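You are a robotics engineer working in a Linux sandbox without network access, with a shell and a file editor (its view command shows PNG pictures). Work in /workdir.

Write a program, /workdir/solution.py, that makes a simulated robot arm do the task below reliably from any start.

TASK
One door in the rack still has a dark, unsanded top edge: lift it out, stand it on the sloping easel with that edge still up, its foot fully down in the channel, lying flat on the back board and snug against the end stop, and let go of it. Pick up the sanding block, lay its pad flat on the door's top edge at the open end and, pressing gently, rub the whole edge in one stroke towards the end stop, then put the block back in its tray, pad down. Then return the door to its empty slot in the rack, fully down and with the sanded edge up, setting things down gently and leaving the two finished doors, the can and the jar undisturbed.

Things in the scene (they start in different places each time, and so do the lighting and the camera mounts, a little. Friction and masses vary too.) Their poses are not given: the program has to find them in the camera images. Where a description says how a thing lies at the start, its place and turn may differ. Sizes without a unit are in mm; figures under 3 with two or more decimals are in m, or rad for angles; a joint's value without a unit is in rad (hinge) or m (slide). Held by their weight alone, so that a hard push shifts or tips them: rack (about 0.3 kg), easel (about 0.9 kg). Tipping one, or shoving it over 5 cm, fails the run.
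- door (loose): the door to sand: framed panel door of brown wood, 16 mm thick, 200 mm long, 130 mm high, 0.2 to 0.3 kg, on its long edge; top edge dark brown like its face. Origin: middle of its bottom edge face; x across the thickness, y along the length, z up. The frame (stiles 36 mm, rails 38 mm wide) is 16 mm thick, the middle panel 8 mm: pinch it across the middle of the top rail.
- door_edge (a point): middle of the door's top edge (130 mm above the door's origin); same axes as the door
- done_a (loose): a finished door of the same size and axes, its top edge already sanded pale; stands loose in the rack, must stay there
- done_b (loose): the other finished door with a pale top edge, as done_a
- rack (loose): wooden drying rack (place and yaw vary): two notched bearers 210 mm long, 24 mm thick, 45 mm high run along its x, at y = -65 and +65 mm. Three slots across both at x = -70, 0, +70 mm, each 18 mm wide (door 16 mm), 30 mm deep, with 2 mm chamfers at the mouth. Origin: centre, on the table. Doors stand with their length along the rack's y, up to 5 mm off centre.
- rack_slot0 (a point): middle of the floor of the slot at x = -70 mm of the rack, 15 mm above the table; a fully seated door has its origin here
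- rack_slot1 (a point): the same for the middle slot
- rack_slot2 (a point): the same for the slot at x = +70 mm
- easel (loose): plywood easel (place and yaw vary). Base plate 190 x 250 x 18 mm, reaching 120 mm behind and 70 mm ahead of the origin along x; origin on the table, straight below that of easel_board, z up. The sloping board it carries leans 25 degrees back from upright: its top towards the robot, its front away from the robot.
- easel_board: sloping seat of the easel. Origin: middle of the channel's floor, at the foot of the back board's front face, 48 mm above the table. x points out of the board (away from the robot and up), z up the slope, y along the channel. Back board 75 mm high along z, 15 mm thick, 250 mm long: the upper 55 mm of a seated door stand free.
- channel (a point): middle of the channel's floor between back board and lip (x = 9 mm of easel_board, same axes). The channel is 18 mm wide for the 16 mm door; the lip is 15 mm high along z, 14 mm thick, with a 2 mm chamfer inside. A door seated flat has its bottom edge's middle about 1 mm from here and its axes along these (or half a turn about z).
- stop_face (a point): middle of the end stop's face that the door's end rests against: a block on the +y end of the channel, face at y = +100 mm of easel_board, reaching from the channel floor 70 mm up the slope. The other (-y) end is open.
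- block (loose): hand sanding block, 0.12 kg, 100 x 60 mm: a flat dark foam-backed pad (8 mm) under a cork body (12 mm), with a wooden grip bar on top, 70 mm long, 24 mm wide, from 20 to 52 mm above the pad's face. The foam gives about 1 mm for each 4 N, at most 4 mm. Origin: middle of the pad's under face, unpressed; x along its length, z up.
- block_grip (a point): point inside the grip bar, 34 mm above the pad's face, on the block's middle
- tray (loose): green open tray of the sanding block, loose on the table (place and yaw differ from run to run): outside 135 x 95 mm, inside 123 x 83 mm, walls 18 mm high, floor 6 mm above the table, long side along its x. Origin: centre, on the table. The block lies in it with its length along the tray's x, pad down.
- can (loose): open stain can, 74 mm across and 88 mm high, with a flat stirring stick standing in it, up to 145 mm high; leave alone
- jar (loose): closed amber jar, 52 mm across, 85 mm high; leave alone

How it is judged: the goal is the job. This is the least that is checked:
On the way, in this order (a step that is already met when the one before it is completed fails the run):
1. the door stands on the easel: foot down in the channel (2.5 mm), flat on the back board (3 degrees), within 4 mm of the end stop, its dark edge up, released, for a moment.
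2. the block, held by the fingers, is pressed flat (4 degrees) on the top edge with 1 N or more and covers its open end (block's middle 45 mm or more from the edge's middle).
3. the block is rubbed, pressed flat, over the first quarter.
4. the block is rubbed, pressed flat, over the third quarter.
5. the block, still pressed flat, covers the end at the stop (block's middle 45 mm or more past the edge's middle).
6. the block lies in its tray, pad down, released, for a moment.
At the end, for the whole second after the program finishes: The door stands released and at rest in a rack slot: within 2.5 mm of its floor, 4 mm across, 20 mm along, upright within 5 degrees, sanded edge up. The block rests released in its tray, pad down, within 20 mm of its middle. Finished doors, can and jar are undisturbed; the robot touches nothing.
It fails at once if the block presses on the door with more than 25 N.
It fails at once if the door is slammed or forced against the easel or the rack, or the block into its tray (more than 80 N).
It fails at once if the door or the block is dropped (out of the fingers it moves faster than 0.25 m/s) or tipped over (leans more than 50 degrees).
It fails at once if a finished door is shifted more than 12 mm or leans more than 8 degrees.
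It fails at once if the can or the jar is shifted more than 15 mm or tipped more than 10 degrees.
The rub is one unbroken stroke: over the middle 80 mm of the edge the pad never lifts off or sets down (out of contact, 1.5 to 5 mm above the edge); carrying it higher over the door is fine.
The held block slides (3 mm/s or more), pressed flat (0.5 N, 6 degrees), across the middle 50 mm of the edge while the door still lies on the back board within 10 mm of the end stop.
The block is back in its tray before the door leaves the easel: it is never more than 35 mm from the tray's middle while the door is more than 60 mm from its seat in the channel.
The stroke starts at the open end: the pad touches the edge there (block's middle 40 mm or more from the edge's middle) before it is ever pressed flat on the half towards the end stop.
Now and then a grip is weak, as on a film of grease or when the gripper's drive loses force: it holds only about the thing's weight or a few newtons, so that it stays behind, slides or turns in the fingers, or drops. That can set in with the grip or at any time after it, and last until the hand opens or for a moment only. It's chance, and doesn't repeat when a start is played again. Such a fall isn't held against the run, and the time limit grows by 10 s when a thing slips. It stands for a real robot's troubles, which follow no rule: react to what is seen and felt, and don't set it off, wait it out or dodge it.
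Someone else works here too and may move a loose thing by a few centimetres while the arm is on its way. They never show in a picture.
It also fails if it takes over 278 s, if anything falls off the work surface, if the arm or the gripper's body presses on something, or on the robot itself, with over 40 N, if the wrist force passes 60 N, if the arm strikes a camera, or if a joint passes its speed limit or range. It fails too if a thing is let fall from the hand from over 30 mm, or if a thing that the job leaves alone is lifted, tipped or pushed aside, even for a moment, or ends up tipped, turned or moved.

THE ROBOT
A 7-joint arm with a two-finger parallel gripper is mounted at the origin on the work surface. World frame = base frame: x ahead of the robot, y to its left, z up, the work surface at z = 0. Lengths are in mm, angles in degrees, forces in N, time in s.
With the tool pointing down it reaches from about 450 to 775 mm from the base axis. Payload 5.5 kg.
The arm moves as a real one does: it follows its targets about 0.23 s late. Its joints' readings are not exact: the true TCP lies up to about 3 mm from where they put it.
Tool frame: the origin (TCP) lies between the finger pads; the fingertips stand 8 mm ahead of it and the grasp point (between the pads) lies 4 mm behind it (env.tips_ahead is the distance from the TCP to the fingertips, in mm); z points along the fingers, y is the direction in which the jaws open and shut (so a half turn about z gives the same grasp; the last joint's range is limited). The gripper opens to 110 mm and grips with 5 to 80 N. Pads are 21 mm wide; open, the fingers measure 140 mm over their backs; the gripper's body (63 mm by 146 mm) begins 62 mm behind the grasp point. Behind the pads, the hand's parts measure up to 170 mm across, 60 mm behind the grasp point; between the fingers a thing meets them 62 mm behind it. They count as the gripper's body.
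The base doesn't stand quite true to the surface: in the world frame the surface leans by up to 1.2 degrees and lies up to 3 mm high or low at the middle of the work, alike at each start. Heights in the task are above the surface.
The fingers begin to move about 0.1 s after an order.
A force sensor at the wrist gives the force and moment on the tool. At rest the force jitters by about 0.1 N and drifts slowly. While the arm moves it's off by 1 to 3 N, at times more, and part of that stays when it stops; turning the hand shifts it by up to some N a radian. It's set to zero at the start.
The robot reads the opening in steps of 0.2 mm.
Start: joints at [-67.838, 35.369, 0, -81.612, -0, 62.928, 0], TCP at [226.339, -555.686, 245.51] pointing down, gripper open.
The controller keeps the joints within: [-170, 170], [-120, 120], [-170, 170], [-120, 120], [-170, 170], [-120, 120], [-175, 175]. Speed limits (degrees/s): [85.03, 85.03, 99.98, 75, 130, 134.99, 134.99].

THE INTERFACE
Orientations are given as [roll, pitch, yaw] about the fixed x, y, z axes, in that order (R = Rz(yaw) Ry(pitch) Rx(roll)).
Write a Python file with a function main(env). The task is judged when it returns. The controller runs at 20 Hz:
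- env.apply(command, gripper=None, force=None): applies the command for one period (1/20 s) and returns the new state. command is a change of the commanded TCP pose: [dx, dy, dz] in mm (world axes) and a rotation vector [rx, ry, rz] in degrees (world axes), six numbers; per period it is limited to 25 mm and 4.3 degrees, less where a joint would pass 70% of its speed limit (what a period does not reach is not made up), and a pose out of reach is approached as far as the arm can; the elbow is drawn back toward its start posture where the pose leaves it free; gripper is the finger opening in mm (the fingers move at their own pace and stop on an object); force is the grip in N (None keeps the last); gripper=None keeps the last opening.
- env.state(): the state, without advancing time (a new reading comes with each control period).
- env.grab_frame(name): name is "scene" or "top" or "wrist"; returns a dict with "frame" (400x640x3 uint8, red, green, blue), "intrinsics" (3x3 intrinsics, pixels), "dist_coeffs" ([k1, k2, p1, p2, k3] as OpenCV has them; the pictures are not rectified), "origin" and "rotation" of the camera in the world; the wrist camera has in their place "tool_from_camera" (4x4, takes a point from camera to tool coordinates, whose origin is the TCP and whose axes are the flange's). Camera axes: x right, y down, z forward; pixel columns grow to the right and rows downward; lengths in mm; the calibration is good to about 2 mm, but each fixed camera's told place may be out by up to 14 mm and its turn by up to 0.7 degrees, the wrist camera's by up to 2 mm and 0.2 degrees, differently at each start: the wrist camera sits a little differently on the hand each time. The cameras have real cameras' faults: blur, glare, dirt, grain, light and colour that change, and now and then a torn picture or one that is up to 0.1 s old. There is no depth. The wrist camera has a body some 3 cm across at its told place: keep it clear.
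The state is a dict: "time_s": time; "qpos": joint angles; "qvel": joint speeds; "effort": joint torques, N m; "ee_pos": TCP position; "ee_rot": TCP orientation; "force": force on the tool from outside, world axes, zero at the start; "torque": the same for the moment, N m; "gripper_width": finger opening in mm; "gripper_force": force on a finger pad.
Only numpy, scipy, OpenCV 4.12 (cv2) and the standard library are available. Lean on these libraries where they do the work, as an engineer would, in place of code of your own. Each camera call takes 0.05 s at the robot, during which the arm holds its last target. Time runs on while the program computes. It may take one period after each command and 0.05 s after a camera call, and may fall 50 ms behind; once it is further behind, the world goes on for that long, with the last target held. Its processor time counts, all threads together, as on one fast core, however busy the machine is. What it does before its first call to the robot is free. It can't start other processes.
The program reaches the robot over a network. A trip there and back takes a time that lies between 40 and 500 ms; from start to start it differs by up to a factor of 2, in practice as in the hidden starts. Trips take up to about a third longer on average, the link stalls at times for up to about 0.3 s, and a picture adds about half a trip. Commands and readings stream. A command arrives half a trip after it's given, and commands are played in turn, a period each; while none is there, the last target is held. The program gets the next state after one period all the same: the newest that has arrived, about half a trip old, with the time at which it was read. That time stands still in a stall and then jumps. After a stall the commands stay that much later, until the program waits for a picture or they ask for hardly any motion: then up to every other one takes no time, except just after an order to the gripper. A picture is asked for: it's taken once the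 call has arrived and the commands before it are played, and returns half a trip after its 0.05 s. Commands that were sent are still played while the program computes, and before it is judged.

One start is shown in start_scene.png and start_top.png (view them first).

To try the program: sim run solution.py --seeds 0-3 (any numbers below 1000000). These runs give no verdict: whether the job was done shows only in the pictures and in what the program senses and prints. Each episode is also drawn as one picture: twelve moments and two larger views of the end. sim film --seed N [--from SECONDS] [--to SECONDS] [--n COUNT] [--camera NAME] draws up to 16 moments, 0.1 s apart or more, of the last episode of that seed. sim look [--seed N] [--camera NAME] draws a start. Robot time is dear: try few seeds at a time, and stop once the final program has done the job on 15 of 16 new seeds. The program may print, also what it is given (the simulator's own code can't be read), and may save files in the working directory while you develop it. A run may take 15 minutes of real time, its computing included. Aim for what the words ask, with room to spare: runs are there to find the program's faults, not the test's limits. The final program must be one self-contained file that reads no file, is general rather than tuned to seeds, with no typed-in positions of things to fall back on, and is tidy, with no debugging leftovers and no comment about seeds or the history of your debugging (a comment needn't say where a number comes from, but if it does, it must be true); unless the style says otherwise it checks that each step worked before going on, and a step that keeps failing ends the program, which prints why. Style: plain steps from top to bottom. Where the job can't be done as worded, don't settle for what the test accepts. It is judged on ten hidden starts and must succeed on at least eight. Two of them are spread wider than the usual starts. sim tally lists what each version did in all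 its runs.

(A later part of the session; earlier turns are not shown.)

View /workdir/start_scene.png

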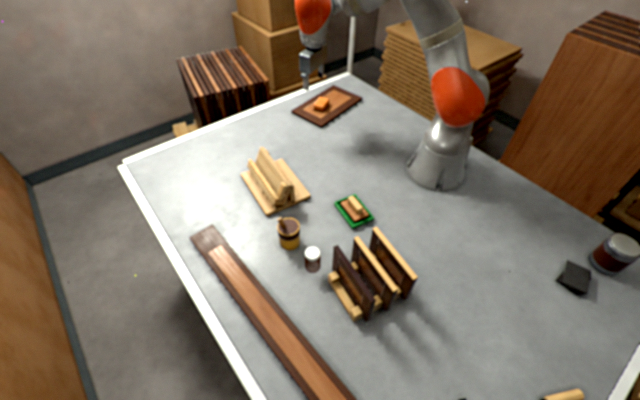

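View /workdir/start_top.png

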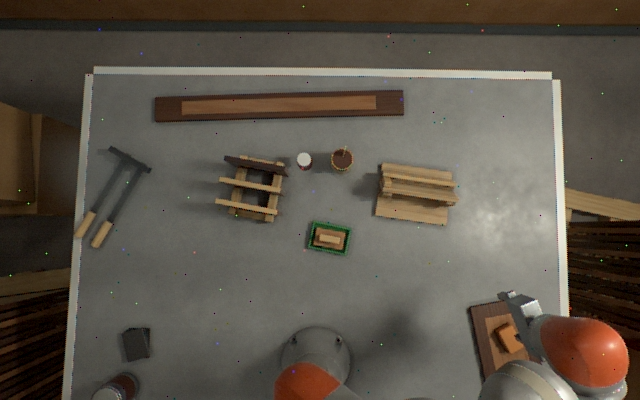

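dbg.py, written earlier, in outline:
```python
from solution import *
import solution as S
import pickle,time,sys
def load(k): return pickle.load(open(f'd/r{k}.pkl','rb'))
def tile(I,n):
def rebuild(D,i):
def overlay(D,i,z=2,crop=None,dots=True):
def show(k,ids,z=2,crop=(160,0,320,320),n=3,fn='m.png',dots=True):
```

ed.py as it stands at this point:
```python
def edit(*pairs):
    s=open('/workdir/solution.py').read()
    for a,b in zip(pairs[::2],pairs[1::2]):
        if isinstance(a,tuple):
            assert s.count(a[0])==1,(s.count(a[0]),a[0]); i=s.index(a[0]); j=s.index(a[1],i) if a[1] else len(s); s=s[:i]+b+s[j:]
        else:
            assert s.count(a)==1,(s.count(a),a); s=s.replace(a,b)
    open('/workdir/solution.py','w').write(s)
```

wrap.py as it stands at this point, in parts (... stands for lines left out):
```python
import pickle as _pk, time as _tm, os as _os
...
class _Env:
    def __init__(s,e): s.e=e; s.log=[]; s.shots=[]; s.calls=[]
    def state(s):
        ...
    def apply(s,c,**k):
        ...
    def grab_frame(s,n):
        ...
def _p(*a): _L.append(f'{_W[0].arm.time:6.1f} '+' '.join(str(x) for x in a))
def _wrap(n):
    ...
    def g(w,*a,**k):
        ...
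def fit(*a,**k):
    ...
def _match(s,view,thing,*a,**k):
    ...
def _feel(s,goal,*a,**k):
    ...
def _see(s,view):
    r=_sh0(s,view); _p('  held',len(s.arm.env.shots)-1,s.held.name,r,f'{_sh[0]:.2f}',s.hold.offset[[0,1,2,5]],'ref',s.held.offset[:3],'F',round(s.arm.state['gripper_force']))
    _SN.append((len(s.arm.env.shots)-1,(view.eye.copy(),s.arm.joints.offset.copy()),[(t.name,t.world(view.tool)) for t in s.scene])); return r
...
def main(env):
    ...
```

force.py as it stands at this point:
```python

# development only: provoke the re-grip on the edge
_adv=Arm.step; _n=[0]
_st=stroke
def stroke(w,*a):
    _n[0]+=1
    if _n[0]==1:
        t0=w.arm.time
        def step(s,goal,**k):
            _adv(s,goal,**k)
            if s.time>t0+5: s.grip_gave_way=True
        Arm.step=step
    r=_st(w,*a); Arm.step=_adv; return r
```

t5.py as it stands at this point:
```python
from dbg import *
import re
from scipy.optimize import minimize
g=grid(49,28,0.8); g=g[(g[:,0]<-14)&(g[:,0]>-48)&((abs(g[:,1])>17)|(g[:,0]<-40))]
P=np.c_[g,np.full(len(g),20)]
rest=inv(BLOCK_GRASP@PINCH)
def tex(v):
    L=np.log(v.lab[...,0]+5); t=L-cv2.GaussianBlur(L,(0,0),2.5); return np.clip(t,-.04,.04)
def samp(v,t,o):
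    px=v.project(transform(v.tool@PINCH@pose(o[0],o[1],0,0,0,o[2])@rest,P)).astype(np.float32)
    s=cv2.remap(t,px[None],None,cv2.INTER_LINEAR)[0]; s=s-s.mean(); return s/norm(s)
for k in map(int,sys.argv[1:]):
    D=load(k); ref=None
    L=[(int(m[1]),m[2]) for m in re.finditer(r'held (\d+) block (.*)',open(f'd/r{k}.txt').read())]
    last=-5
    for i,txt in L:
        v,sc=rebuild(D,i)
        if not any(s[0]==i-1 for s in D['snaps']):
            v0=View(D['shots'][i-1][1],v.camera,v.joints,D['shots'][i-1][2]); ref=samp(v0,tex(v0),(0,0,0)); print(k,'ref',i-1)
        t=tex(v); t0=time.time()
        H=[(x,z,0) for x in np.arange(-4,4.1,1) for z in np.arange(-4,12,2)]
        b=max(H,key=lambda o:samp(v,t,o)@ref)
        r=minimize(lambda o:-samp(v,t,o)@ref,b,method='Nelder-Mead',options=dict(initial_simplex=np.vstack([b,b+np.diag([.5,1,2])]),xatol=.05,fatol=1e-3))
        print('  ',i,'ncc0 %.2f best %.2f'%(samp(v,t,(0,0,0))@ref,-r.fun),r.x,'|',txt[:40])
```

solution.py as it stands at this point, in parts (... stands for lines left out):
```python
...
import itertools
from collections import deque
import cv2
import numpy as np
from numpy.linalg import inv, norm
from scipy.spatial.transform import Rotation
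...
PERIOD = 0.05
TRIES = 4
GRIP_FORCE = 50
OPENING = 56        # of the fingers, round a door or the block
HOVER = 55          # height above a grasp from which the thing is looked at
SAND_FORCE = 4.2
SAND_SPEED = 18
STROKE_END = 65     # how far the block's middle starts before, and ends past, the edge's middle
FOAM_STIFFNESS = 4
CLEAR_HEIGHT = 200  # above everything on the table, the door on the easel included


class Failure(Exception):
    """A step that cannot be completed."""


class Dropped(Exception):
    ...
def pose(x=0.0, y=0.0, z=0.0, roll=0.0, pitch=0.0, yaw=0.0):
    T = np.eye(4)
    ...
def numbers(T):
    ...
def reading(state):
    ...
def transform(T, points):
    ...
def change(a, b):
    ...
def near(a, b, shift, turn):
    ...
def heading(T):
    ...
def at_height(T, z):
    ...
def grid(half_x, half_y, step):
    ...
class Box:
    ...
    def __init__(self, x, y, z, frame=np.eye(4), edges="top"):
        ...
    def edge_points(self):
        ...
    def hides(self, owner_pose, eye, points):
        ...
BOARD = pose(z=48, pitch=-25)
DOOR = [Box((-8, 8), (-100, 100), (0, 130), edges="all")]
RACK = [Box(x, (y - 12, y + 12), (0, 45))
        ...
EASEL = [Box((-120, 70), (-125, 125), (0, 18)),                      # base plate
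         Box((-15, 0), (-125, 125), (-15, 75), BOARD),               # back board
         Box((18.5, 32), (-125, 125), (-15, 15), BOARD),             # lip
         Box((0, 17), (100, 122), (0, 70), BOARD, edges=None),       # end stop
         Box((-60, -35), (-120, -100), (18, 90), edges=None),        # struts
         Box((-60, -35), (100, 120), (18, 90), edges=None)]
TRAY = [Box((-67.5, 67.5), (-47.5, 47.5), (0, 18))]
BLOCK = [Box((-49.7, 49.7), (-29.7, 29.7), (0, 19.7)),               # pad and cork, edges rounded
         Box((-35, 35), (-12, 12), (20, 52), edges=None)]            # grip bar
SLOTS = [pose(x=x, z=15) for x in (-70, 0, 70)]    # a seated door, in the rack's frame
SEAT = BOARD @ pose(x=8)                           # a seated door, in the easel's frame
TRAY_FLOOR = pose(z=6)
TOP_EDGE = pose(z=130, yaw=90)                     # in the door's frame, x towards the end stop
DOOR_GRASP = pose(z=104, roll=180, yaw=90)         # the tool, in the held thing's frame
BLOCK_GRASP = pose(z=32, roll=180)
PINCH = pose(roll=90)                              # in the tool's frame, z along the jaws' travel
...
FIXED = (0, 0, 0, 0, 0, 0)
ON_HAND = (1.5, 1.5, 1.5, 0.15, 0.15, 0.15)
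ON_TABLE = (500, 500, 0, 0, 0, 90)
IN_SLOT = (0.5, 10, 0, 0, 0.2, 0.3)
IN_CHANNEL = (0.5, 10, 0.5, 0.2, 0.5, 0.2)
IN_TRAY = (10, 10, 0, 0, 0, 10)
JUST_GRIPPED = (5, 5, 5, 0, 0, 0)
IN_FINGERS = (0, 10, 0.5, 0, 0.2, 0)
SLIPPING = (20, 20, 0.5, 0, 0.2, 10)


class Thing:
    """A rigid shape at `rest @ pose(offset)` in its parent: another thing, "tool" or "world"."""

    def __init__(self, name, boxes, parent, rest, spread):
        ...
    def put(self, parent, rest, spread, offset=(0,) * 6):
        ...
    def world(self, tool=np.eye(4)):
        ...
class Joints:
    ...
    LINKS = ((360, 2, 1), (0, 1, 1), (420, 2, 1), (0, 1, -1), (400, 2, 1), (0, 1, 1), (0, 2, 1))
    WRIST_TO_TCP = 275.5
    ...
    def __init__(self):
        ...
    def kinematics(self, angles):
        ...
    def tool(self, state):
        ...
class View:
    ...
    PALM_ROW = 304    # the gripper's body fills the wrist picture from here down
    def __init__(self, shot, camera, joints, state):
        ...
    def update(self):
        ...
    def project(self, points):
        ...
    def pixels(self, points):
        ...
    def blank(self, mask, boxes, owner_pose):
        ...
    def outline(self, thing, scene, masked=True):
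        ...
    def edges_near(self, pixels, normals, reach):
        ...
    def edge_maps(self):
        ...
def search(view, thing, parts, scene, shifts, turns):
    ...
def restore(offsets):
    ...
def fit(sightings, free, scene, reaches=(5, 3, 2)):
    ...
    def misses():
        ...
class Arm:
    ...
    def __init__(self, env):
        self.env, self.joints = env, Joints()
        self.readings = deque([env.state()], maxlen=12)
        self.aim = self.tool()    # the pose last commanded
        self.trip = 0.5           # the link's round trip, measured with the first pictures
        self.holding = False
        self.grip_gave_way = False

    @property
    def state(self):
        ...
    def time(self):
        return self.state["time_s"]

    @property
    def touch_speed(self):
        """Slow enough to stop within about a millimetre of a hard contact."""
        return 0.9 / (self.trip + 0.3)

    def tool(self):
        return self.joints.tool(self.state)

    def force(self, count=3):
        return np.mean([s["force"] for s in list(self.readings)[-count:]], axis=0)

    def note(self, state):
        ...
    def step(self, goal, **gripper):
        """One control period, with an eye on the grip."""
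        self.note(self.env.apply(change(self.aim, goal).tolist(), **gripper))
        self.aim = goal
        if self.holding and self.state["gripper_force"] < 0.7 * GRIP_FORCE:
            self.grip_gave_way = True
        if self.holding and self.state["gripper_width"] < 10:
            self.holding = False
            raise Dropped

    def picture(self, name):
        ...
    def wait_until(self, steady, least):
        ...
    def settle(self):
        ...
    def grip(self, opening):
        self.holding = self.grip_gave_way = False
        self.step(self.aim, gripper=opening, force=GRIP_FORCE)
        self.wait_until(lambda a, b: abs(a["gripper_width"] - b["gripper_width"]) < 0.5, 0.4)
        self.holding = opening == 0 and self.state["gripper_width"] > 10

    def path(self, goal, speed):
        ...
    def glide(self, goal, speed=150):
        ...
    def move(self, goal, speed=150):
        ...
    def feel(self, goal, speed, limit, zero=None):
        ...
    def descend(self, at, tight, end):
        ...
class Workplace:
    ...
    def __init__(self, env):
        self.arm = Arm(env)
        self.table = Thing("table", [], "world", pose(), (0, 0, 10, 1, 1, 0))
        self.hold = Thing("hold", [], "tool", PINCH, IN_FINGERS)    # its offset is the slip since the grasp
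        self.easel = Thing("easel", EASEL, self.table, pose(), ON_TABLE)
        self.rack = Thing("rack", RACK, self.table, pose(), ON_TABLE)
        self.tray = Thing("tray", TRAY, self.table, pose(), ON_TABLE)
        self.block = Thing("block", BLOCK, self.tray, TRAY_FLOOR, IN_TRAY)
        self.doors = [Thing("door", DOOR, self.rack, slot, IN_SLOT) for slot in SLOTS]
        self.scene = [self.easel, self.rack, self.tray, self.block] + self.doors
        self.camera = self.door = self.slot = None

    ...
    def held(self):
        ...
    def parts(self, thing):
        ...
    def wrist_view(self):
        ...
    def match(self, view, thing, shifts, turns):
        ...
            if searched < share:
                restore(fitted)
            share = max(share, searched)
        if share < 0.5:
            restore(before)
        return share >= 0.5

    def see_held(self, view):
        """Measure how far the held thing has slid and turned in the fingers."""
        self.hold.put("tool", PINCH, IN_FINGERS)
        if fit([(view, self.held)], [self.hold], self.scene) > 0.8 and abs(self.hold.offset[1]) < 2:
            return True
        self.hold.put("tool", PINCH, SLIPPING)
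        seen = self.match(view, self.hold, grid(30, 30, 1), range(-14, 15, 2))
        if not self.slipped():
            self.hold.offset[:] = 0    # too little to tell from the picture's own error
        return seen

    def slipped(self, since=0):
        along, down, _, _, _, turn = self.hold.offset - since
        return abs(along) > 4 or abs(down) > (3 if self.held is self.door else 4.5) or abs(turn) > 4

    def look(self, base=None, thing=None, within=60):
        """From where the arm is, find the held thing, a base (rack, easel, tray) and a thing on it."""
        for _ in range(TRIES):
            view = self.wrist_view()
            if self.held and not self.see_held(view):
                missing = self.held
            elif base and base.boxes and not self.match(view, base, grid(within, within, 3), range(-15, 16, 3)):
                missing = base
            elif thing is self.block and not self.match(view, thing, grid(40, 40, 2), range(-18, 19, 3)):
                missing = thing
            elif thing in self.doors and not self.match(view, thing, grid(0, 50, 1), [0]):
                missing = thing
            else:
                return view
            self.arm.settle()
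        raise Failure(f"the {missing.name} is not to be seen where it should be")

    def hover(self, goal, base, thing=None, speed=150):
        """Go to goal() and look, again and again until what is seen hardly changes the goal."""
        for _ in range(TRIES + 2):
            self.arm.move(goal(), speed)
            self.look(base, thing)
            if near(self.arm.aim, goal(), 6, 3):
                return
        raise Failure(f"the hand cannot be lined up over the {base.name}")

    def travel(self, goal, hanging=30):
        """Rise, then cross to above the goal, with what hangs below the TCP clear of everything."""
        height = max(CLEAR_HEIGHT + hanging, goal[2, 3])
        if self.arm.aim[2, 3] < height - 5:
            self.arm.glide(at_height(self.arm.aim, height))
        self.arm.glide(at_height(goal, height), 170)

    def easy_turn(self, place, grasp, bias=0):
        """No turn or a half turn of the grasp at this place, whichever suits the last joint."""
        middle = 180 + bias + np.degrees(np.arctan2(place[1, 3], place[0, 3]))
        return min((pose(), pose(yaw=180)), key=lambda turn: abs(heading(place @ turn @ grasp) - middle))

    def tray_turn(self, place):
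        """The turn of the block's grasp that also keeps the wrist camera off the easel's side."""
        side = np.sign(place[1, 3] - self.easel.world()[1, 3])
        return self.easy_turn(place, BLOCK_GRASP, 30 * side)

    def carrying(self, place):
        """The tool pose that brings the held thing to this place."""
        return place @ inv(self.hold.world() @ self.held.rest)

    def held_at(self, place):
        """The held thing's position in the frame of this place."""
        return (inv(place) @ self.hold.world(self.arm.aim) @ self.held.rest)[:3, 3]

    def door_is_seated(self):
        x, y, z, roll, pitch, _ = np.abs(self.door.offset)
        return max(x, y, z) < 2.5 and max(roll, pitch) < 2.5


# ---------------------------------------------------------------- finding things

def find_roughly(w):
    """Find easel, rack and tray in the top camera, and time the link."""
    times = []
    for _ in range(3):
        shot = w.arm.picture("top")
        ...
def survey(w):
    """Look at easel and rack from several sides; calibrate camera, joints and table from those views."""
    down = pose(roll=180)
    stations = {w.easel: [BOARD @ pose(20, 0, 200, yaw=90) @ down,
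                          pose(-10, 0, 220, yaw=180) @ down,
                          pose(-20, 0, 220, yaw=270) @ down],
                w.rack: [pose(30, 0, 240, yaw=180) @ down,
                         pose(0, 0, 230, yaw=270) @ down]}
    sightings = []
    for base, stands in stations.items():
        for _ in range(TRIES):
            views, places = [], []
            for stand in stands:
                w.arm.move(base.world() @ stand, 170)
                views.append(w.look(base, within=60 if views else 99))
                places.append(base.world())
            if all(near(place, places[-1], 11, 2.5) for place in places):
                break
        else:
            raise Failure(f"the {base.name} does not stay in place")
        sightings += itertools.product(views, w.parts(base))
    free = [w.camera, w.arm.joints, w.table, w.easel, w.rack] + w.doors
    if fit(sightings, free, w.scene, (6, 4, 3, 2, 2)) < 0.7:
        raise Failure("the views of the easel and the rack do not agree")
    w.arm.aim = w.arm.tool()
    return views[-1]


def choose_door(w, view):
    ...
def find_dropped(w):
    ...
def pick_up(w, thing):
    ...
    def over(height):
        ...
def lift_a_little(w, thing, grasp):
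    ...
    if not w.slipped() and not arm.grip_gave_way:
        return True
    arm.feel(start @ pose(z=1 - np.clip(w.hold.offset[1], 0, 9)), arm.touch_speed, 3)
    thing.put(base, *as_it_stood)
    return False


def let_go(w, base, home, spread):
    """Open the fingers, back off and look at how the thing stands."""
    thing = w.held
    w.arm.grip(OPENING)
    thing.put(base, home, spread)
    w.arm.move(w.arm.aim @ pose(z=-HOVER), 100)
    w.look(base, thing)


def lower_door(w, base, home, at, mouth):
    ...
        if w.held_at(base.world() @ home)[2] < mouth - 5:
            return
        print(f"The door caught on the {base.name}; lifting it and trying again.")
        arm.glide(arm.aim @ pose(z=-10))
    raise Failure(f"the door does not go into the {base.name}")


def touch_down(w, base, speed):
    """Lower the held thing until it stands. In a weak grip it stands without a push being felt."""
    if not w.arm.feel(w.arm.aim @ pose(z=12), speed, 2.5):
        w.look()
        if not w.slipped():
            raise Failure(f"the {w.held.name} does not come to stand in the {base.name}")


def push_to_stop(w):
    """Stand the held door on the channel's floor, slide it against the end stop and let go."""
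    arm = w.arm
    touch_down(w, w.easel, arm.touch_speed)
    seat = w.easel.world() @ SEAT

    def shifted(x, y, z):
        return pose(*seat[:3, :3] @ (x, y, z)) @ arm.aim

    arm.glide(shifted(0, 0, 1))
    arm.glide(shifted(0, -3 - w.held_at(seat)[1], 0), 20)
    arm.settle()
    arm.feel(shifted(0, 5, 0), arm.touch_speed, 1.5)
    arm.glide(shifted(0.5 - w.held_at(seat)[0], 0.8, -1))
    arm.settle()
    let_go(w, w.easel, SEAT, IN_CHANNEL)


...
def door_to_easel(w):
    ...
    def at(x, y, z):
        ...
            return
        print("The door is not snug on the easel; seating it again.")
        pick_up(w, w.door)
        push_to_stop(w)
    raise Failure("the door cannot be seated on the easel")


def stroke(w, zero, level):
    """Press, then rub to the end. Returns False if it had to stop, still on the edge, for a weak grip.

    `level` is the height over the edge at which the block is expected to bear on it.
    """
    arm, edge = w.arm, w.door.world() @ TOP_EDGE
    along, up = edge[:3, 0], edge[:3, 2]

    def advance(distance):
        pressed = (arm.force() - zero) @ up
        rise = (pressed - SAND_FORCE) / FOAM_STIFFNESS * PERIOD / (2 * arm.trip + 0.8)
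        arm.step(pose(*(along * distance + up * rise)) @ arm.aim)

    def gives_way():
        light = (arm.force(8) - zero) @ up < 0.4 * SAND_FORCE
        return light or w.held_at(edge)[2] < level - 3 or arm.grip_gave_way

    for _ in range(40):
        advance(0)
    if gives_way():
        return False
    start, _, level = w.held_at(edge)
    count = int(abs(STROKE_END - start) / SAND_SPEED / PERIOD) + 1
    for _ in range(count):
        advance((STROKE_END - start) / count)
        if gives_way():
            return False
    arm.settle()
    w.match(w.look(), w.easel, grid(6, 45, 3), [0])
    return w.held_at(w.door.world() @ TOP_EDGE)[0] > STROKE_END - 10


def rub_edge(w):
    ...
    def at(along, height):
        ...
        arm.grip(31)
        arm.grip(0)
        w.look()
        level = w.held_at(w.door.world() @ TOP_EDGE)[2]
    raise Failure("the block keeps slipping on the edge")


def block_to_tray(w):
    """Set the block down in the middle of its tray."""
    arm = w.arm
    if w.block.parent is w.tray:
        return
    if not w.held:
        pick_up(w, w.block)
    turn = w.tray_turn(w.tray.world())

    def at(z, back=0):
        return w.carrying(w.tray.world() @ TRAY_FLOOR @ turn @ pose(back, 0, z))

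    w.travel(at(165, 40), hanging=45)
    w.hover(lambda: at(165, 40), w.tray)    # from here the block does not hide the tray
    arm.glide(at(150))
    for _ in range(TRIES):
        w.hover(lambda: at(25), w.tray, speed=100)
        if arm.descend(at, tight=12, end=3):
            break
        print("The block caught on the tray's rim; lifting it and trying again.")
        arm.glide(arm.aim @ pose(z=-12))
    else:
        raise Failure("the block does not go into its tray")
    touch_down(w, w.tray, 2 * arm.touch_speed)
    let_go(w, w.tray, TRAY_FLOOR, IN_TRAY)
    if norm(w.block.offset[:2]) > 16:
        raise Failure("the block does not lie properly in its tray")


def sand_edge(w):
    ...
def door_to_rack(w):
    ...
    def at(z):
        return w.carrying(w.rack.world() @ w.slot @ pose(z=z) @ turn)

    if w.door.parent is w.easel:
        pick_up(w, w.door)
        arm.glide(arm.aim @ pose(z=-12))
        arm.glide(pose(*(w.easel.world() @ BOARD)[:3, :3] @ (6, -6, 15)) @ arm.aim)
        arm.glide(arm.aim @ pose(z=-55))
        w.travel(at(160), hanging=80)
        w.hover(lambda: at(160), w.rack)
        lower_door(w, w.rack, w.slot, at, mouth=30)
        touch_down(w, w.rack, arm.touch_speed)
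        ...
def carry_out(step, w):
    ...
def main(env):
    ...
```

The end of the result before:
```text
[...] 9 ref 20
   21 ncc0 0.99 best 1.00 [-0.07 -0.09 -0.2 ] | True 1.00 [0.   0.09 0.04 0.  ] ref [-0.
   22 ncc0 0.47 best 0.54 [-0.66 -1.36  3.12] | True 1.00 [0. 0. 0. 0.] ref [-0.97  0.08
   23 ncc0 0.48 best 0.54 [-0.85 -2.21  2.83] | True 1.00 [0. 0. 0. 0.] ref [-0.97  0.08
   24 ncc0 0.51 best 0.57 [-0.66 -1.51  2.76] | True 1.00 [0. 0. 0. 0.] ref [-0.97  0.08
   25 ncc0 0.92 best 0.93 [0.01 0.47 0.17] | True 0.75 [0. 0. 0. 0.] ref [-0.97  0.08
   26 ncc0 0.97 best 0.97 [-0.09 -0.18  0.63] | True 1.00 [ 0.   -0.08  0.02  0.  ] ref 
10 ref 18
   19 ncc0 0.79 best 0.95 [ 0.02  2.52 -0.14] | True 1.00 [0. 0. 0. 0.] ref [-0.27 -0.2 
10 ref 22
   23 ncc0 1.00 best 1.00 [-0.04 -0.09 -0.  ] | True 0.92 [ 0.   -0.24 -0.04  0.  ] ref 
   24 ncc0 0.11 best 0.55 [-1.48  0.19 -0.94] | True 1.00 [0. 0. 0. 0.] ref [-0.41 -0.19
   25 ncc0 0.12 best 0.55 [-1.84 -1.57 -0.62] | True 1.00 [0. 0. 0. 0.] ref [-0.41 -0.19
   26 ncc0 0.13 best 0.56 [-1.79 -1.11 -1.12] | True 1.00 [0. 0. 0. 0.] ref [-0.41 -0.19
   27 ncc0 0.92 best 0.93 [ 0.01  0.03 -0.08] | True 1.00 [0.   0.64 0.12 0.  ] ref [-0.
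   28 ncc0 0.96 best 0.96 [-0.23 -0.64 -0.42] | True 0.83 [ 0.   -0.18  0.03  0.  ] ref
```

```bash
cd /workdir; python3 -c "
from dbg import *
I=[]
for k,ids in [(10,(23,24,27)),(5,(23,24,27)),(9,(21,22,25))]:
    D=load(k); I+=[overlay(D,i,5,(255,160,125,110),False) for i in ids]
cv2.imwrite('m.png',tile(I,3))"
```

View /workdir/m.png

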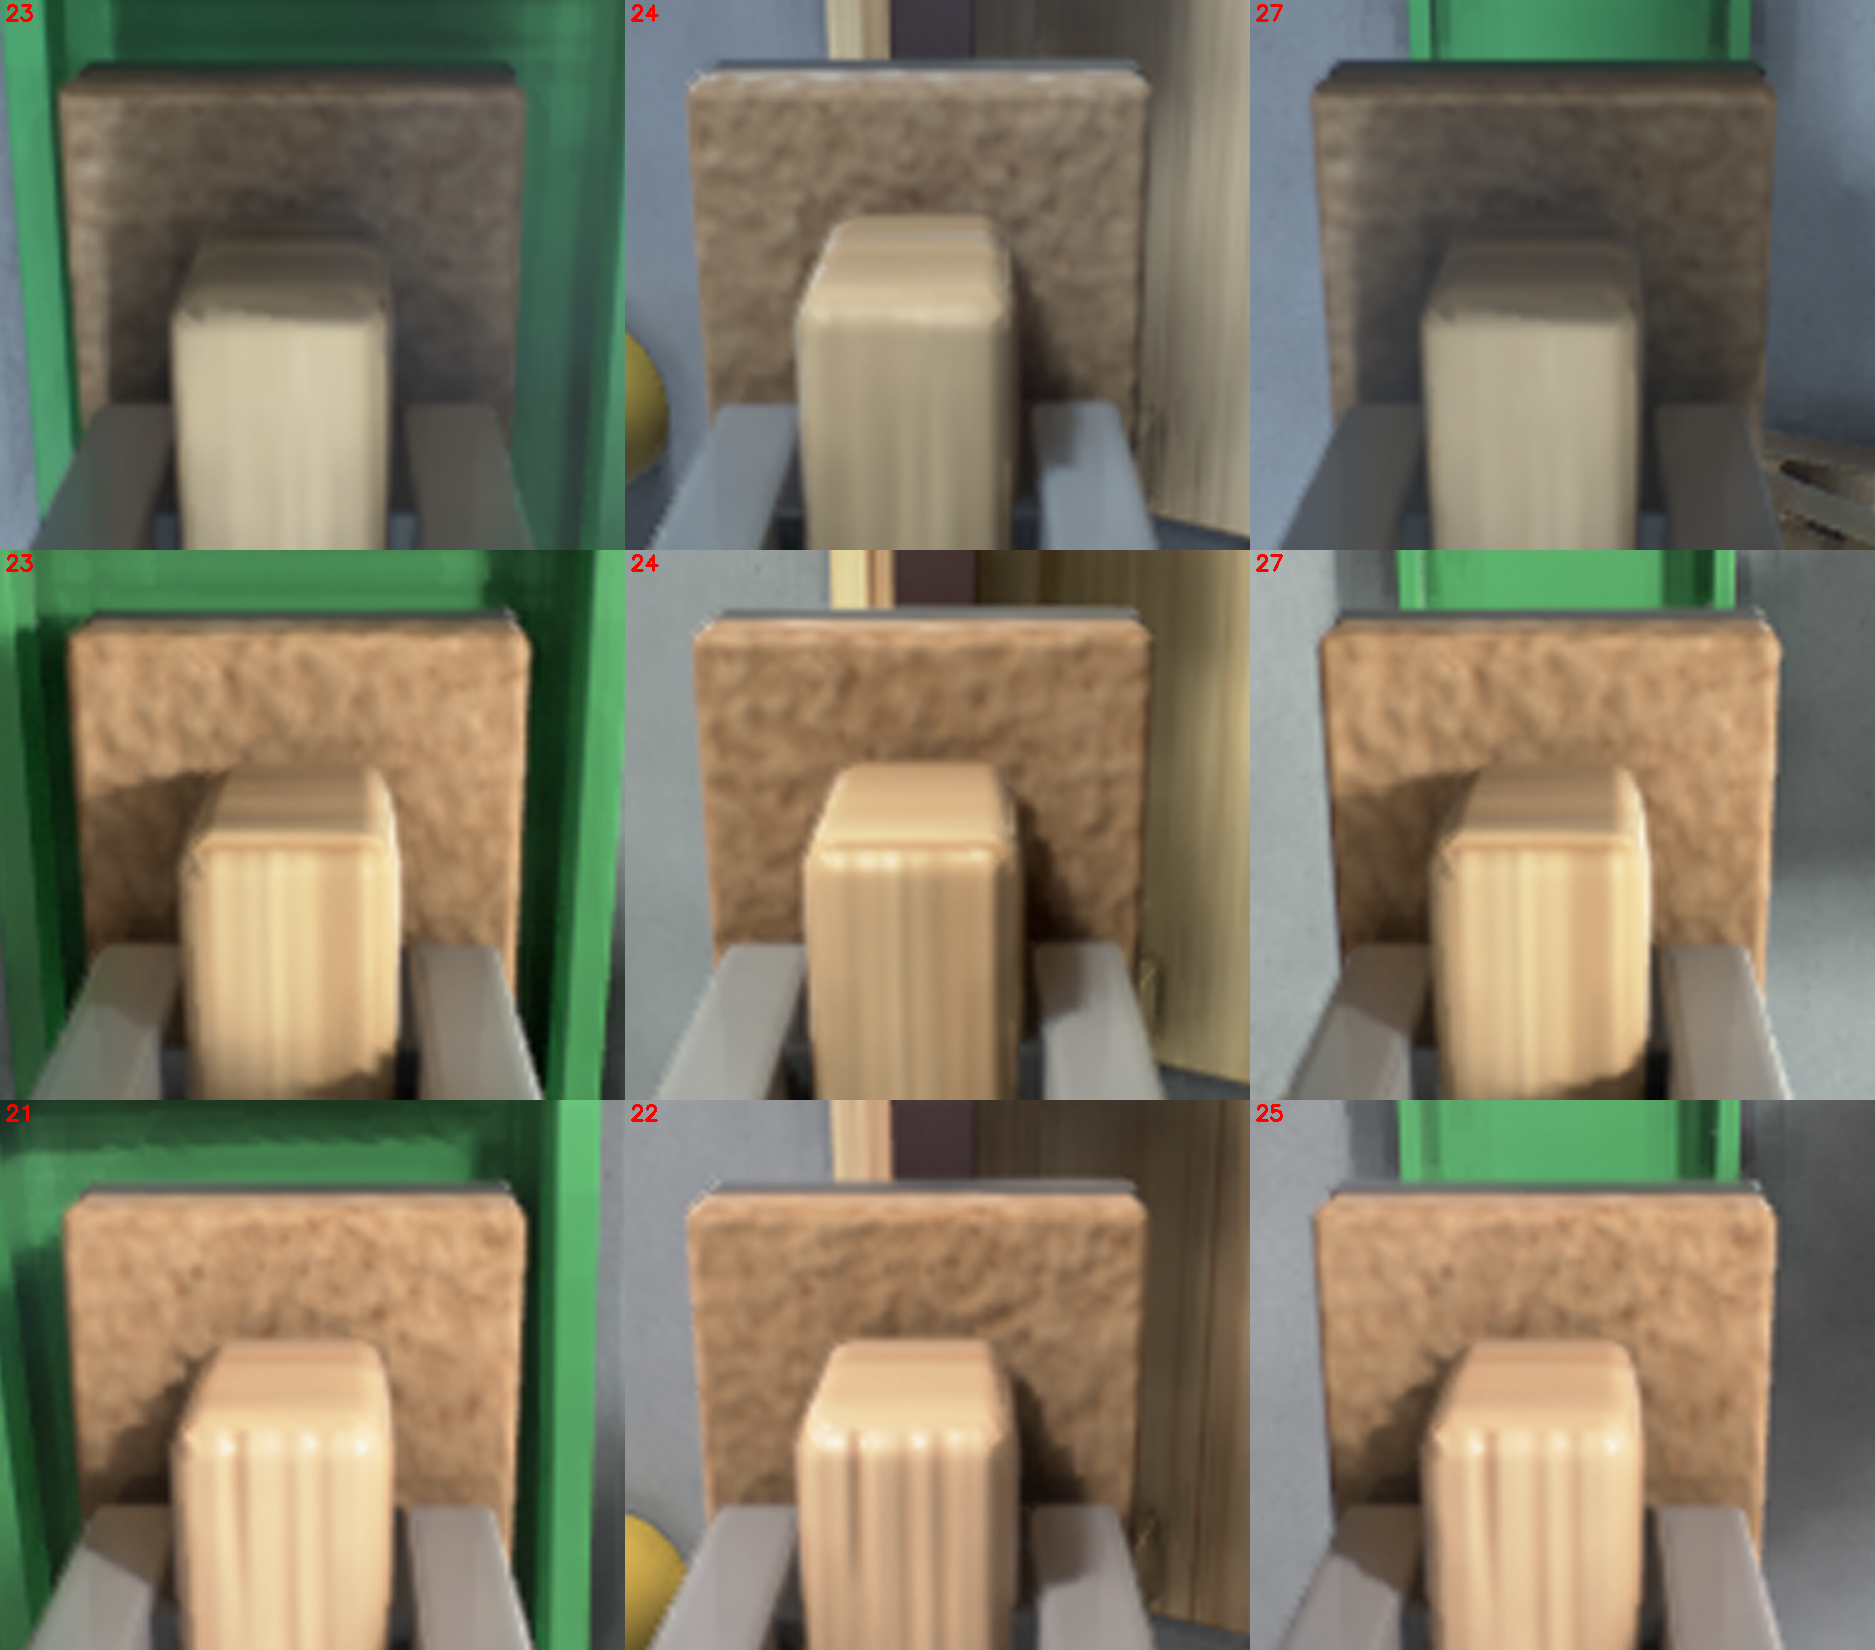

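```bash
cd /workdir; python3 - <<'E'
from ed import edit
edit(
'        self.grip_gave_way = False\n\n','\n',
'self.holding = self.grip_gave_way = False','self.holding = False',
'''        if self.holding and self.state["gripper_force"] < 0.7 * GRIP_FORCE:
            self.grip_gave_way = True
''','',
'    def tool(self):\n        return self.joints','''    @property
    def grip_is_weak(self):
        return self.state["gripper_force"] < 0.8 * GRIP_FORCE

    def tool(self):
        return self.joints''',
'self.camera = self.door = self.slot = None','self.camera = self.door = self.slot = None\n        self.slip = 0    # as last seen: the largest of the slides, in mm, and the turn, in degrees',
'CLEAR_HEIGHT = 200','CLEAR_SLIP = 8      # less slip of the block than this is lost in the error of seeing it in a new light\nCLEAR_HEIGHT = 200',
('    def see_held','    def look('),'''    def see_held(self, view):
        """Measure how far the held thing has slid and turned in the fingers."""
        hold = self.hold
        hold.put("tool", PINCH, SLIDING_DOWN)
        seen = self.held is self.door and fit([(view, self.door)], [hold], self.scene) > 0.8 and -1.5 < hold.offset[1] < 5
        if not seen:
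            hold.put("tool", PINCH, SLIPPING)
            seen = self.match(view, hold, grid(30, 30, 1), range(-14, 15, 2))
        self.slip = np.abs(hold.offset).max()
        if self.held is self.block and self.slip < CLEAR_SLIP:
            hold.put("tool", PINCH, SLIPPING)
        return seen

''',
'IN_FINGERS = (0','SLIDING_DOWN = (0',
'"tool", PINCH, IN_FINGERS)    # its','"tool", PINCH, SLIPPING)    # its',
('    for _ in range(TRIES):\n        w.hover(lambda: over(HOVER)','def let_go'),'''    for _ in range(TRIES + 2):
        if near(arm.aim, over(0), 12, 4):
            arm.move(over(0))
        else:
            w.hover(lambda: over(HOVER), base, thing)
            if not arm.descend(over, tight=depth, end=0):
                print(f"A finger caught on the way down to the {thing.name}; looking again.")
                arm.glide(arm.aim @ pose(z=-20))
                continue
            arm.settle()
        w.look(base, thing)
        if not near(arm.aim, over(0), 4, 4):
            print(f"The {thing.name} has been moved; lining up again.")
            arm.glide(arm.aim @ pose(z=-HOVER))
            continue
        arm.grip(0)
        if abs(arm.state["gripper_width"] - width) < 3 and lift_a_little(w, thing, grasp):
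            return
        print(f"The grip on the {thing.name} did not hold; gripping it again.")
        arm.grip(OPENING)
    raise Failure(f"the {thing.name} could not be picked up")


def lift_a_little(w, thing, grasp):
    """Lift the gripped thing by 10 mm. If the grip gives way, set it back and return False."""
    arm, start, base = w.arm, w.arm.aim, thing.parent
    as_it_stood = thing.rest, thing.spread, thing.offset
    w.hold.put("tool", PINCH, SLIPPING)
    thing.put(w.hold, inv(grasp @ PINCH), JUST_GRIPPED)
    fit([(w.wrist_view(), thing)], [thing], w.scene)    # how it looks before it can have slipped
    if not arm.grip_is_weak:
        off_the_stop = base.world()[:3, 1] * (-3 if base is w.easel else 0)
        arm.glide(pose(*off_the_stop) @ start @ pose(z=-10), 25)
        arm.settle()
        w.look()
        if w.slip < 3 and not arm.grip_is_weak:
            return True
        arm.move(start @ pose(z=-min(w.slip + 2, 10)))
        arm.feel(arm.aim @ pose(z=3), arm.touch_speed, 2.5)
    thing.put(base, *as_it_stood)
    return False


''',
('def touch_down','def push_to_stop'),'''def touch_down(w, base, depth, speed):
    """Lower the held thing until it stands. In a weak grip it stands without a push being felt."""
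    if not w.arm.feel(w.arm.aim @ pose(z=depth), speed, 2.5):
        w.look()
        if w.slip < 2:
            raise Failure(f"the {w.held.name} does not come to stand in the {base.name}")


''',
'touch_down(w, w.easel, arm.touch_speed)','touch_down(w, w.easel, 13, arm.touch_speed)',
'touch_down(w, w.rack, arm.touch_speed)','touch_down(w, w.rack, 10, arm.touch_speed)',
('def stroke(','def block_to_tray'),'''def stroke(w, zero):
    """Press, then rub to the end. Returns False if it had to stop, still on the edge, for a weak grip."""
    arm, edge = w.arm, w.door.world() @ TOP_EDGE
    along, up = edge[:3, 0], edge[:3, 2]

    def advance(distance):
        pressed = (arm.force() - zero) @ up
        rise = (pressed - SAND_FORCE) / FOAM_STIFFNESS * PERIOD / (2 * arm.trip + 0.8)
        arm.step(pose(*(along * distance + up * rise)) @ arm.aim)

    def gives_way():
        light = (arm.force(8) - zero) @ up < 0.4 * SAND_FORCE
        return light or w.held_at(edge)[2] < level - 3 or arm.grip_is_weak

    start, _, level = w.held_at(edge)
    for _ in range(40):
        advance(0)
    if gives_way():
        return False
    level = w.held_at(edge)[2]
    count = int(abs(STROKE_END - start) / SAND_SPEED / PERIOD) + 1
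    for _ in range(count):
        advance((STROKE_END - start) / count)
        if gives_way():
            return False
    arm.settle()
    w.match(w.look(), w.easel, grid(6, 45, 3), [0])
    return w.held_at(w.door.world() @ TOP_EDGE)[0] > STROKE_END - 10


def regrip_on_edge(w):
    """Loosen the fingers so that the block settles flat on the edge, and grip it at the right height."""
    print("The block gave way in the fingers; gripping it again on the edge.")
    arm = w.arm
    arm.settle()
    arm.grip(31)
    too_high = (inv(w.door.world() @ TOP_EDGE @ BLOCK_GRASP) @ arm.aim)[2, 3]
    arm.move(arm.aim @ pose(z=-too_high), 10)
    arm.grip(0)
    w.look()


def rub_edge(w):
    """Rub the door's top edge from the open end to the stop. Returns False if it cannot begin."""
    arm = w.arm
    turn = w.easy_turn(w.door.world() @ TOP_EDGE, BLOCK_GRASP)

    def at(along, height):
        return w.door.world() @ TOP_EDGE @ pose(along, 0, height) @ turn @ BLOCK_GRASP

    w.travel(at(0, 50), hanging=45)
    w.hover(lambda: at(0, 50), w.easel, w.door)
    if w.slip > CLEAR_SLIP or not w.door_is_seated():
        return False
    w.hover(lambda: at(-STROKE_END, 22), w.easel, speed=100)
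    if w.slip > CLEAR_SLIP:
        return False
    arm.move(at(-STROKE_END, 13))
    zero = arm.force(4)
    if not arm.feel(at(-STROKE_END, -8), 1.6 * arm.touch_speed, 2, zero):
        raise Failure("the pad does not meet the door's edge")
    if abs(w.held_at(w.door.world() @ TOP_EDGE)[2]) > 1.8:    # a slid or tilted block meets it early or late
        regrip_on_edge(w)
    for _ in range(TRIES):
        if stroke(w, zero):
            arm.glide(arm.aim @ pose(z=-50))
            return True
        regrip_on_edge(w)
    raise Failure("the block keeps slipping on the edge")


''',
('        w.hover(lambda: at(25), w.tray','    let_go(w, w.tray'),'''        w.hover(lambda: at(32), w.tray, speed=100)
        arm.move(at(22))
        touch_down(w, w.tray, 28, 2.2 * arm.touch_speed)
        w.look(w.tray)
        if norm(w.held_at(w.tray.world())[:2]) < 9:
            break
        print("The block came down on the tray's rim; lifting it and trying again.")
        arm.glide(arm.aim @ pose(z=-15))
    else:
        raise Failure("the block does not go into its tray")
''',
'''    too_high = (inv(w.door.world() @ TOP_EDGE @ BLOCK_GRASP) @ arm.aim)[2, 3]
    arm.move(arm.aim @ pose(z=-too_high), 10)''','''    too_high = (inv(w.door.world() @ TOP_EDGE) @ arm.aim)[2, 3] - BLOCK_GRASP[2, 3]
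    arm.move(arm.aim @ pose(z=too_high), 10)''',
)
E
sed -i "s/s.hold.offset\[\[0,1,2,5\]\],'ref'/s.hold.offset[[0,1,2,5]],'slip',round(s.slip,1),'ref'/; s/'let_go',/'let_go','regrip_on_edge',/" wrap.py
sed -i 's/if s.time>t0+5: s.grip_gave_way=True/if s.time>t0+5: s.state["gripper_force"]=20/' force.py
cat solution.py wrap.py > dev.py; cat solution.py wrap.py force.py > dev2.py;  sim run dev2.py --seeds 5;  sim run dev.py --seeds 9-12
```

```text
seed 5: ran (164.75 s, 3.84 s of it while the program computed)
  peaks (forces smoothed over 0.04 s; joint_speed as a share of its limit): {'wrist_N': 8.23, 'joint_speed': 0.52}
  printed:
    The grip on the door did not hold; gripping it again.
    The block gave way in the fingers; gripping it again on the edge.
    Done: the edge is sanded, the block is in its tray and the door is in its slot.
    log 11
seed 5 drawn, picture: /workdir/pics/film_14_5.png
1 run
seed 9: ran (182.95 s, 5.08 s of it while the program computed)
  peaks (forces smoothed over 0.04 s; joint_speed as a share of its limit): {'wrist_N': 12.82, 'joint_speed': 0.54}; upsets: ['easel was moved 22 mm at 43.8 s']
  printed:
    The grip on the block did not hold; gripping it again.
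    Done: the edge is sanded, the block is in its tray and the door is in its slot.
    log 14
seed 10: ran (157.0 s, 3.65 s of it while the program computed)
  peaks (forces smoothed over 0.04 s; joint_speed as a share of its limit): {'wrist_N': 7.82, 'joint_speed': 0.52}
  printed:
    Done: the edge is sanded, the block is in its tray and the door is in its slot.
    log 12
seed 11: ran (191.77 s, 4.19 s of it while the program computed)
  peaks (forces smoothed over 0.04 s; joint_speed as a share of its limit): {'wrist_N': 14.06, 'joint_speed': 0.52}
  printed:
    The grip on the block did not hold; gripping it again.
    The block gave way in the fingers; gripping it again on the edge.
    Done: the edge is sanded, the block is in its tray and the door is in its slot.
    log 15
seed 12: ran (169.45 s, 3.17 s of it while the program computed)
  peaks (forces smoothed over 0.04 s; joint_speed as a share of its limit): {'wrist_N': 16.4, 'joint_speed': 0.52}
  printed:
    Done: the edge is sanded, the block is in its tray and the door is in its slot.
    log 13
seed 9 drawn, picture: /workdir/pics/film_18_9.png
seed 10 drawn, picture: /workdir/pics/film_18_10.png
seed 11 drawn, picture: /workdir/pics/film_18_11.png
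seed 12 drawn, picture: /workdir/pics/film_18_12.png
4 run
```

```bash
cd /workdir; sed -n '/push_to/,$p' d/r15.txt | grep -v "match.*hold"; for k in 11 12 13 14; do echo == $k; grep -E "cam|regrip|held.*block|left" d/r$k.txt | grep -v False | cut -c1-230; done; cat > st.py <<'E'
import re,sys,collections,numpy as np
S=collections.defaultdict(list)
for k in sys.argv[1:]:
    for m in re.finditer(r'match (\d+) (\w+) ([\d.]+)',open(f'd/r{k}.txt').read()): S[m[2]].append((float(m[3]),k,m[1]))
for n,l in S.items(): print(n,len(l),sorted(l)[:6])
E
python3 st.py 8 9 10 11 12 13 14 15
```

```text
  56.4 >> push_to_stop
  58.8   feel from 56.4 1.6 2.5 True left 11.01
  63.3   feel from 60.0 1.6 1.5 True left 1.74
  64.1 >> let_go
  67.0   match 15 easel 0.98 [ 0.46  0.63 -0.03] 0.14s
  67.0   match 15 door 1.00 [-0.07 -0.47 -0.06  0.   -0.15 -0.02] 0.07s
  67.0 >> pick_up
  74.0   match 16 tray 1.00 [15.71 -1.33 -4.64] 0.32s
  74.0   match 16 block 0.71 [-2.59  1.38  0.    0.    0.    1.89] 0.22s
  75.8   match 17 tray 1.00 [-0.15  0.06 -0.04] 0.05s
  75.8   match 17 block 0.72 [-3.04  1.11  0.    0.    0.    2.22] 0.30s
  81.0   feel from 77.3 1.6 4 False left 0.0
  83.3   feel from 81.0 15 6 False left 0.0
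  84.4   match 18 tray 1.00 [-0.06 -0.04  0.03] 0.05s
  84.4   match 18 block 1.00 [-0.1   1.34  0.    0.    0.    2.23] 0.58s
  88.0   match 20 tray 1.00 [-0.03 -0.02  0.04] 0.05s
  88.0   match 20 block 1.00 [0.13 1.47 0.   0.   0.   2.27] 0.05s
  91.0   held 22 block True 1.00 [0. 0. 0. 0.] slip 0.2 ref [-0.29 -0.03  0.47] F 50
  91.0 >> rub_edge
  97.9   held 23 block True 1.00 [0. 0. 0. 0.] slip 0.3 ref [-0.29 -0.03  0.47] F 25
  97.9   match 23 easel 0.93 [-0.68 -0.31  0.08] 0.07s
  97.9   match 23 door 1.00 [-0.02 -0.36 -0.03  0.01 -0.04 -0.02] 0.04s
 100.1   held 24 block True 1.00 [0. 0. 0. 0.] slip 0.2 ref [-0.29 -0.03  0.47] F 25
 100.1   match 24 easel 1.00 [ 0.51 -0.17 -0.02] 0.10s
 107.9   feel from 101.3 2.5 2 True left 7.4
 107.9 >> stroke
 109.9 >> regrip_on_edge
 113.4   held 25 block True 1.00 [0. 0. 0. 0.] slip 1.5 ref [-0.29 -0.03  0.47] F 50
 113.4 >> stroke
 123.9   held 26 block True 1.00 [0. 0. 0. 0.] slip 0.4 ref [-0.29 -0.03  0.47] F 50
 123.9   match 26 easel 0.99 [-0.2   0.69 -0.06] 0.11s
 124.5 >> block_to_tray
 130.4   held 27 block True 1.00 [0. 0. 0. 0.] slip 1.1 ref [-0.29 -0.03  0.47] F 50
 130.4   match 27 tray 1.00 [ 0.79  0.1  -0.08] 0.04s
 133.5   held 28 block True 1.00 [0. 0. 0. 0.] slip 0.1 ref [-0.29 -0.03  0.47] F 50
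 133.5   match 28 tray 1.00 [-0.73 -0.12  0.06] 0.02s
 142.3   feel from 134.6 3.5 2.5 True left 5.71
 142.8   held 29 block True 1.00 [0. 0. 0. 0.] slip 0.3 ref [-0.29 -0.03  0.47] F 50
 142.8   match 29 tray 1.00 [-0.09 -0.01  0.05] 0.04s
 142.8 >> let_go
 145.8   match 30 tray 1.00 [ 0.19 -0.   -0.01] 0.04s
 145.8   match 30 block 0.72 [-2.81  0.03  0.    0.    0.    0.03] 0.28s
 145.8 >> door_to_rack
 145.8 >> pick_up
 153.0   match 31 easel 1.00 [-0.01 -0.42 -0.01] 0.09s
 153.0   match 31 door 1.00 [-0.03 -0.35 -0.09  0.01 -0.06 -0.03] 0.05s
 158.0   feel from 154.4 1.6 4 False left 0.0
 160.7   feel from 158.0 15 6 False left 0.0
 162.0   match 32 easel 1.00 [ 0.2   0.07 -0.06] 0.11s
 162.0   match 32 door 1.00 [-0.03 -0.46  0.06 -0.02 -0.08 -0.01] 0.07s
 165.2   held 34 door True 1.00 [ 0.   -0.02 -0.02  0.  ] slip 0.0 ref [-0.08  0.32  1.5 ] F 50
 173.8   held 35 door True 1.00 [ 0.    0.26 -0.15  0.  ] slip 0.3 ref [-0.08  0.32  1.5 ] F 50
 173.8   match 35 rack 0.98 [ 0.69 -0.08  0.11] 0.16s
 173.8 >> lower_door
 176.9   held 36 door True 1.00 [ 0.    0.33 -0.11  0.  ] slip 0.3 ref [-0.08  0.32  1.5 ] F 50
 176.9   match 36 rack 0.99 [-0.08 -0.01  0.12] 0.18s
 181.7   feel from 178.1 1.6 4 False left 0.0
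 184.0   feel from 181.7 15 6 False left 0.0
 187.2   feel from 184.0 1.6 2.5 True left 6.94
 187.2 >> let_go
 190.1   match 37 rack 0.99 [-0.42 -0.18 -0.16] 0.27s
 190.1   match 37 door 1.00 [-0.02  0.01  0.07  0.01 -0.04  0.05] 0.07s
== 11
  19.7 cam [-1.16  0.08  0.71 -0.17 -0.01 -0.05] joints [ 0.   -0.05 -0.06 -0.06 -0.19  0.14 -0.06] table [ 0.    0.    6.36 -0.27  0.94  0.  ] trip 0.18886666666666663 easel [ 526.37 -396.42    2.6 ] rack [447.19 342.48  -5.45] t
  55.7   feel from 53.6 1.8 2.5 True left 10.87
  59.1   feel from 56.8 1.8 1.5 True left 2.71
  77.6   held 21 block True 1.00 [0. 0. 0. 0.] slip 0.3 ref [-1.03  0.33  0.62] F 50
  82.6   held 22 block True 1.00 [0. 0. 0. 0.] slip 1.4 ref [-1.03  0.33  0.62] F 50
  84.6   held 23 block True 1.00 [0. 0. 0. 0.] slip 1.2 ref [-1.03  0.33  0.62] F 50
  91.5   feel from 86.0 2.9 2 True left 7.88
  96.5 >> regrip_on_edge
  99.6   held 24 block True 1.00 [0. 0. 0. 0.] slip 1.2 ref [-1.03  0.33  0.62] F 50
 106.9   held 25 block True 1.00 [0. 0. 0. 0.] slip 1.2 ref [-1.03  0.33  0.62] F 50
 111.3   held 26 block True 0.83 [0. 0. 0. 0.] slip 1.2 ref [-1.03  0.33  0.62] F 50
 114.4   held 27 block True 1.00 [0. 0. 0. 0.] slip 0.2 ref [-1.03  0.33  0.62] F 50
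 122.2   feel from 115.4 4.1 2.5 True left 5.15
 122.5   held 28 block True 1.00 [0. 0. 0. 0.] slip 0.4 ref [-1.03  0.33  0.62] F 50
 160.6   feel from 158.3 1.8 2.5 True left 7.68
== 12
  19.7 cam [ 0.02 -1.97  0.1  -0.07  0.13 -0.03] joints [ 0.   -0.04 -0.03 -0.13 -0.24  0.05 -0.07] table [ 0.    0.    6.56 -0.27  1.03  0.  ] trip 0.18333333333333338 easel [ 557.66 -383.93  -10.97] rack [574.3  327.47  -8.29] t
  52.8   feel from 50.5 1.9 2.5 True left 10.5
  56.6   feel from 53.9 1.9 1.5 True left 1.82
  76.5   held 20 block True 1.00 [0. 0. 0. 0.] slip 0.3 ref [-0.82  0.07  0.94] F 50
  81.4   held 21 block True 1.00 [0. 0. 0. 0.] slip 2.4 ref [-0.82  0.07  0.94] F 50
  83.4   held 22 block True 1.00 [0. 0. 0. 0.] slip 2.3 ref [-0.82  0.07  0.94] F 50
  89.9   feel from 84.5 3.0 2 True left 7.86
 100.4   held 23 block True 1.00 [0. 0. 0. 0.] slip 2.5 ref [-0.82  0.07  0.94] F 50
 104.7   held 24 block True 1.00 [0. 0. 0. 0.] slip 1.5 ref [-0.82  0.07  0.94] F 50
 107.6   held 25 block True 1.00 [0. 0. 0. 0.] slip 0.1 ref [-0.82  0.07  0.94] F 50
 115.2   feel from 108.6 4.1 2.5 True left 5.41
 115.5   held 26 block True 1.00 [0. 0. 0. 0.] slip 0.1 ref [-0.82  0.07  0.94] F 50
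 152.8   feel from 150.7 1.9 2.5 True left 7.84
== 13
  19.7 cam [-0.8  -0.94  1.49 -0.14  0.07 -0.08] joints [ 0.    0.   -0.03 -0.1  -0.22  0.12 -0.11] table [ 0.    0.    6.88 -0.28  0.98  0.  ] trip 0.22773333333333332 easel [ 517.12 -353.55    9.26] rack [415.56 329.82  -7.59] t
  55.0   feel from 52.4 1.7 2.5 True left 10.36
  59.1   feel from 56.2 1.7 1.5 True left 2.24
  80.4   held 19 block True 1.00 [0. 0. 0. 0.] slip 0.5 ref [-1.04 -0.05  1.23] F 50
  86.9   held 20 block True 0.92 [0. 0. 0. 0.] slip 0.8 ref [-1.04 -0.05  1.23] F 50
  89.0   held 21 block True 0.92 [0. 0. 0. 0.] slip 0.8 ref [-1.04 -0.05  1.23] F 50
  96.2   feel from 90.1 2.7 2 True left 7.48
 106.8   held 22 block True 0.75 [0. 0. 0. 0.] slip 0.9 ref [-1.04 -0.05  1.23] F 50
 112.8   held 23 block True 1.00 [0. 0. 0. 0.] slip 1.2 ref [-1.04 -0.05  1.23] F 50
 115.8   held 24 block True 1.00 [0. 0. 0. 0.] slip 0.5 ref [-1.04 -0.05  1.23] F 50
 124.1   feel from 116.9 3.8 2.5 True left 5.44
 124.5   held 25 block True 1.00 [0. 0. 0. 0.] slip 0.6 ref [-1.04 -0.05  1.23] F 50
 165.1   feel from 162.7 1.7 2.5 True left 7.66
== 14
  20.0 cam [-1.74 -1.23  1.19 -0.16  0.01 -0.1 ] joints [ 0.   -0.08 -0.04 -0.17 -0.2   0.14 -0.13] table [ 0.    0.    7.93 -0.22  1.06  0.  ] trip 0.2166666666666667 easel [ 524.37 -224.51    3.62] rack [563.44 320.41   6.04] tr
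  56.4   feel from 54.1 1.7 2.5 True left 10.77
  60.5   feel from 57.6 1.7 1.5 True left 1.83
  83.7   held 21 block True 0.88 [0. 0. 0. 0.] slip 3.1 ref [ 0.01 -0.11  0.16] F 50
  91.8   held 24 block True 0.94 [0. 0. 0. 0.] slip 3.0 ref [ 0.02 -0.13  0.16] F 50
  99.0   held 25 block True 1.00 [0. 0. 0. 0.] slip 1.7 ref [ 0.02 -0.13  0.16] F 50
 101.1   held 26 block True 0.94 [0. 0. 0. 0.] slip 1.7 ref [ 0.02 -0.13  0.16] F 50
 108.2   feel from 102.3 2.8 2 True left 7.73
 118.5   held 27 block True 1.00 [0. 0. 0. 0.] slip 1.7 ref [ 0.02 -0.13  0.16] F 50
 125.4   held 28 block True 1.00 [0. 0. 0. 0.] slip 2.9 ref [ 0.02 -0.13  0.16] F 50
 128.6   held 29 block True 0.67 [0. 0. 0. 0.] slip 2.1 ref [ 0.02 -0.13  0.16] F 50
 137.2   feel from 129.9 3.8 2.5 True left 5.31
 137.6   held 30 block True 0.92 [0. 0. 0. 0.] slip 0.2 ref [ 0.02 -0.13  0.16] F 50
 178.7   feel from 176.1 1.7 2.5 True left 7.37
easel 100 [(0.76, '13', '3'), (0.76, '14', '32'), (0.78, '10', '4'), (0.89, '10', '12'), (0.89, '11', '23'), (0.9, '11', '15')]
rack 57 [(0.78, '12', '7'), (0.8, '15', '6'), (0.83, '11', '6'), (0.84, '14', '6'), (0.85, '14', '7'), (0.86, '12', '6')]
door 59 [(0.79, '14', '38'), (0.92, '11', '36'), (0.93, '12', '34'), (0.93, '13', '9'), (0.96, '9', '9'), (0.97, '10', '8')]
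tray 53 [(0.84, '12', '18'), (0.89, '14', '17'), (1.0, '10', '16'), (1.0, '10', '17'), (1.0, '10', '20'), (1.0, '10', '21')]
block 32 [(0.67, '11', '29'), (0.67, '12', '27'), (0.67, '13', '16'), (0.67, '13', '26'), (0.67, '8', '25'), (0.67, '9', '17')]
hold 46 [(0.67, '14', '29'), (0.75, '13', '22'), (0.75, '9', '25'), (0.83, '11', '26'), (0.88, '14', '21'), (0.92, '13', '20')]
```

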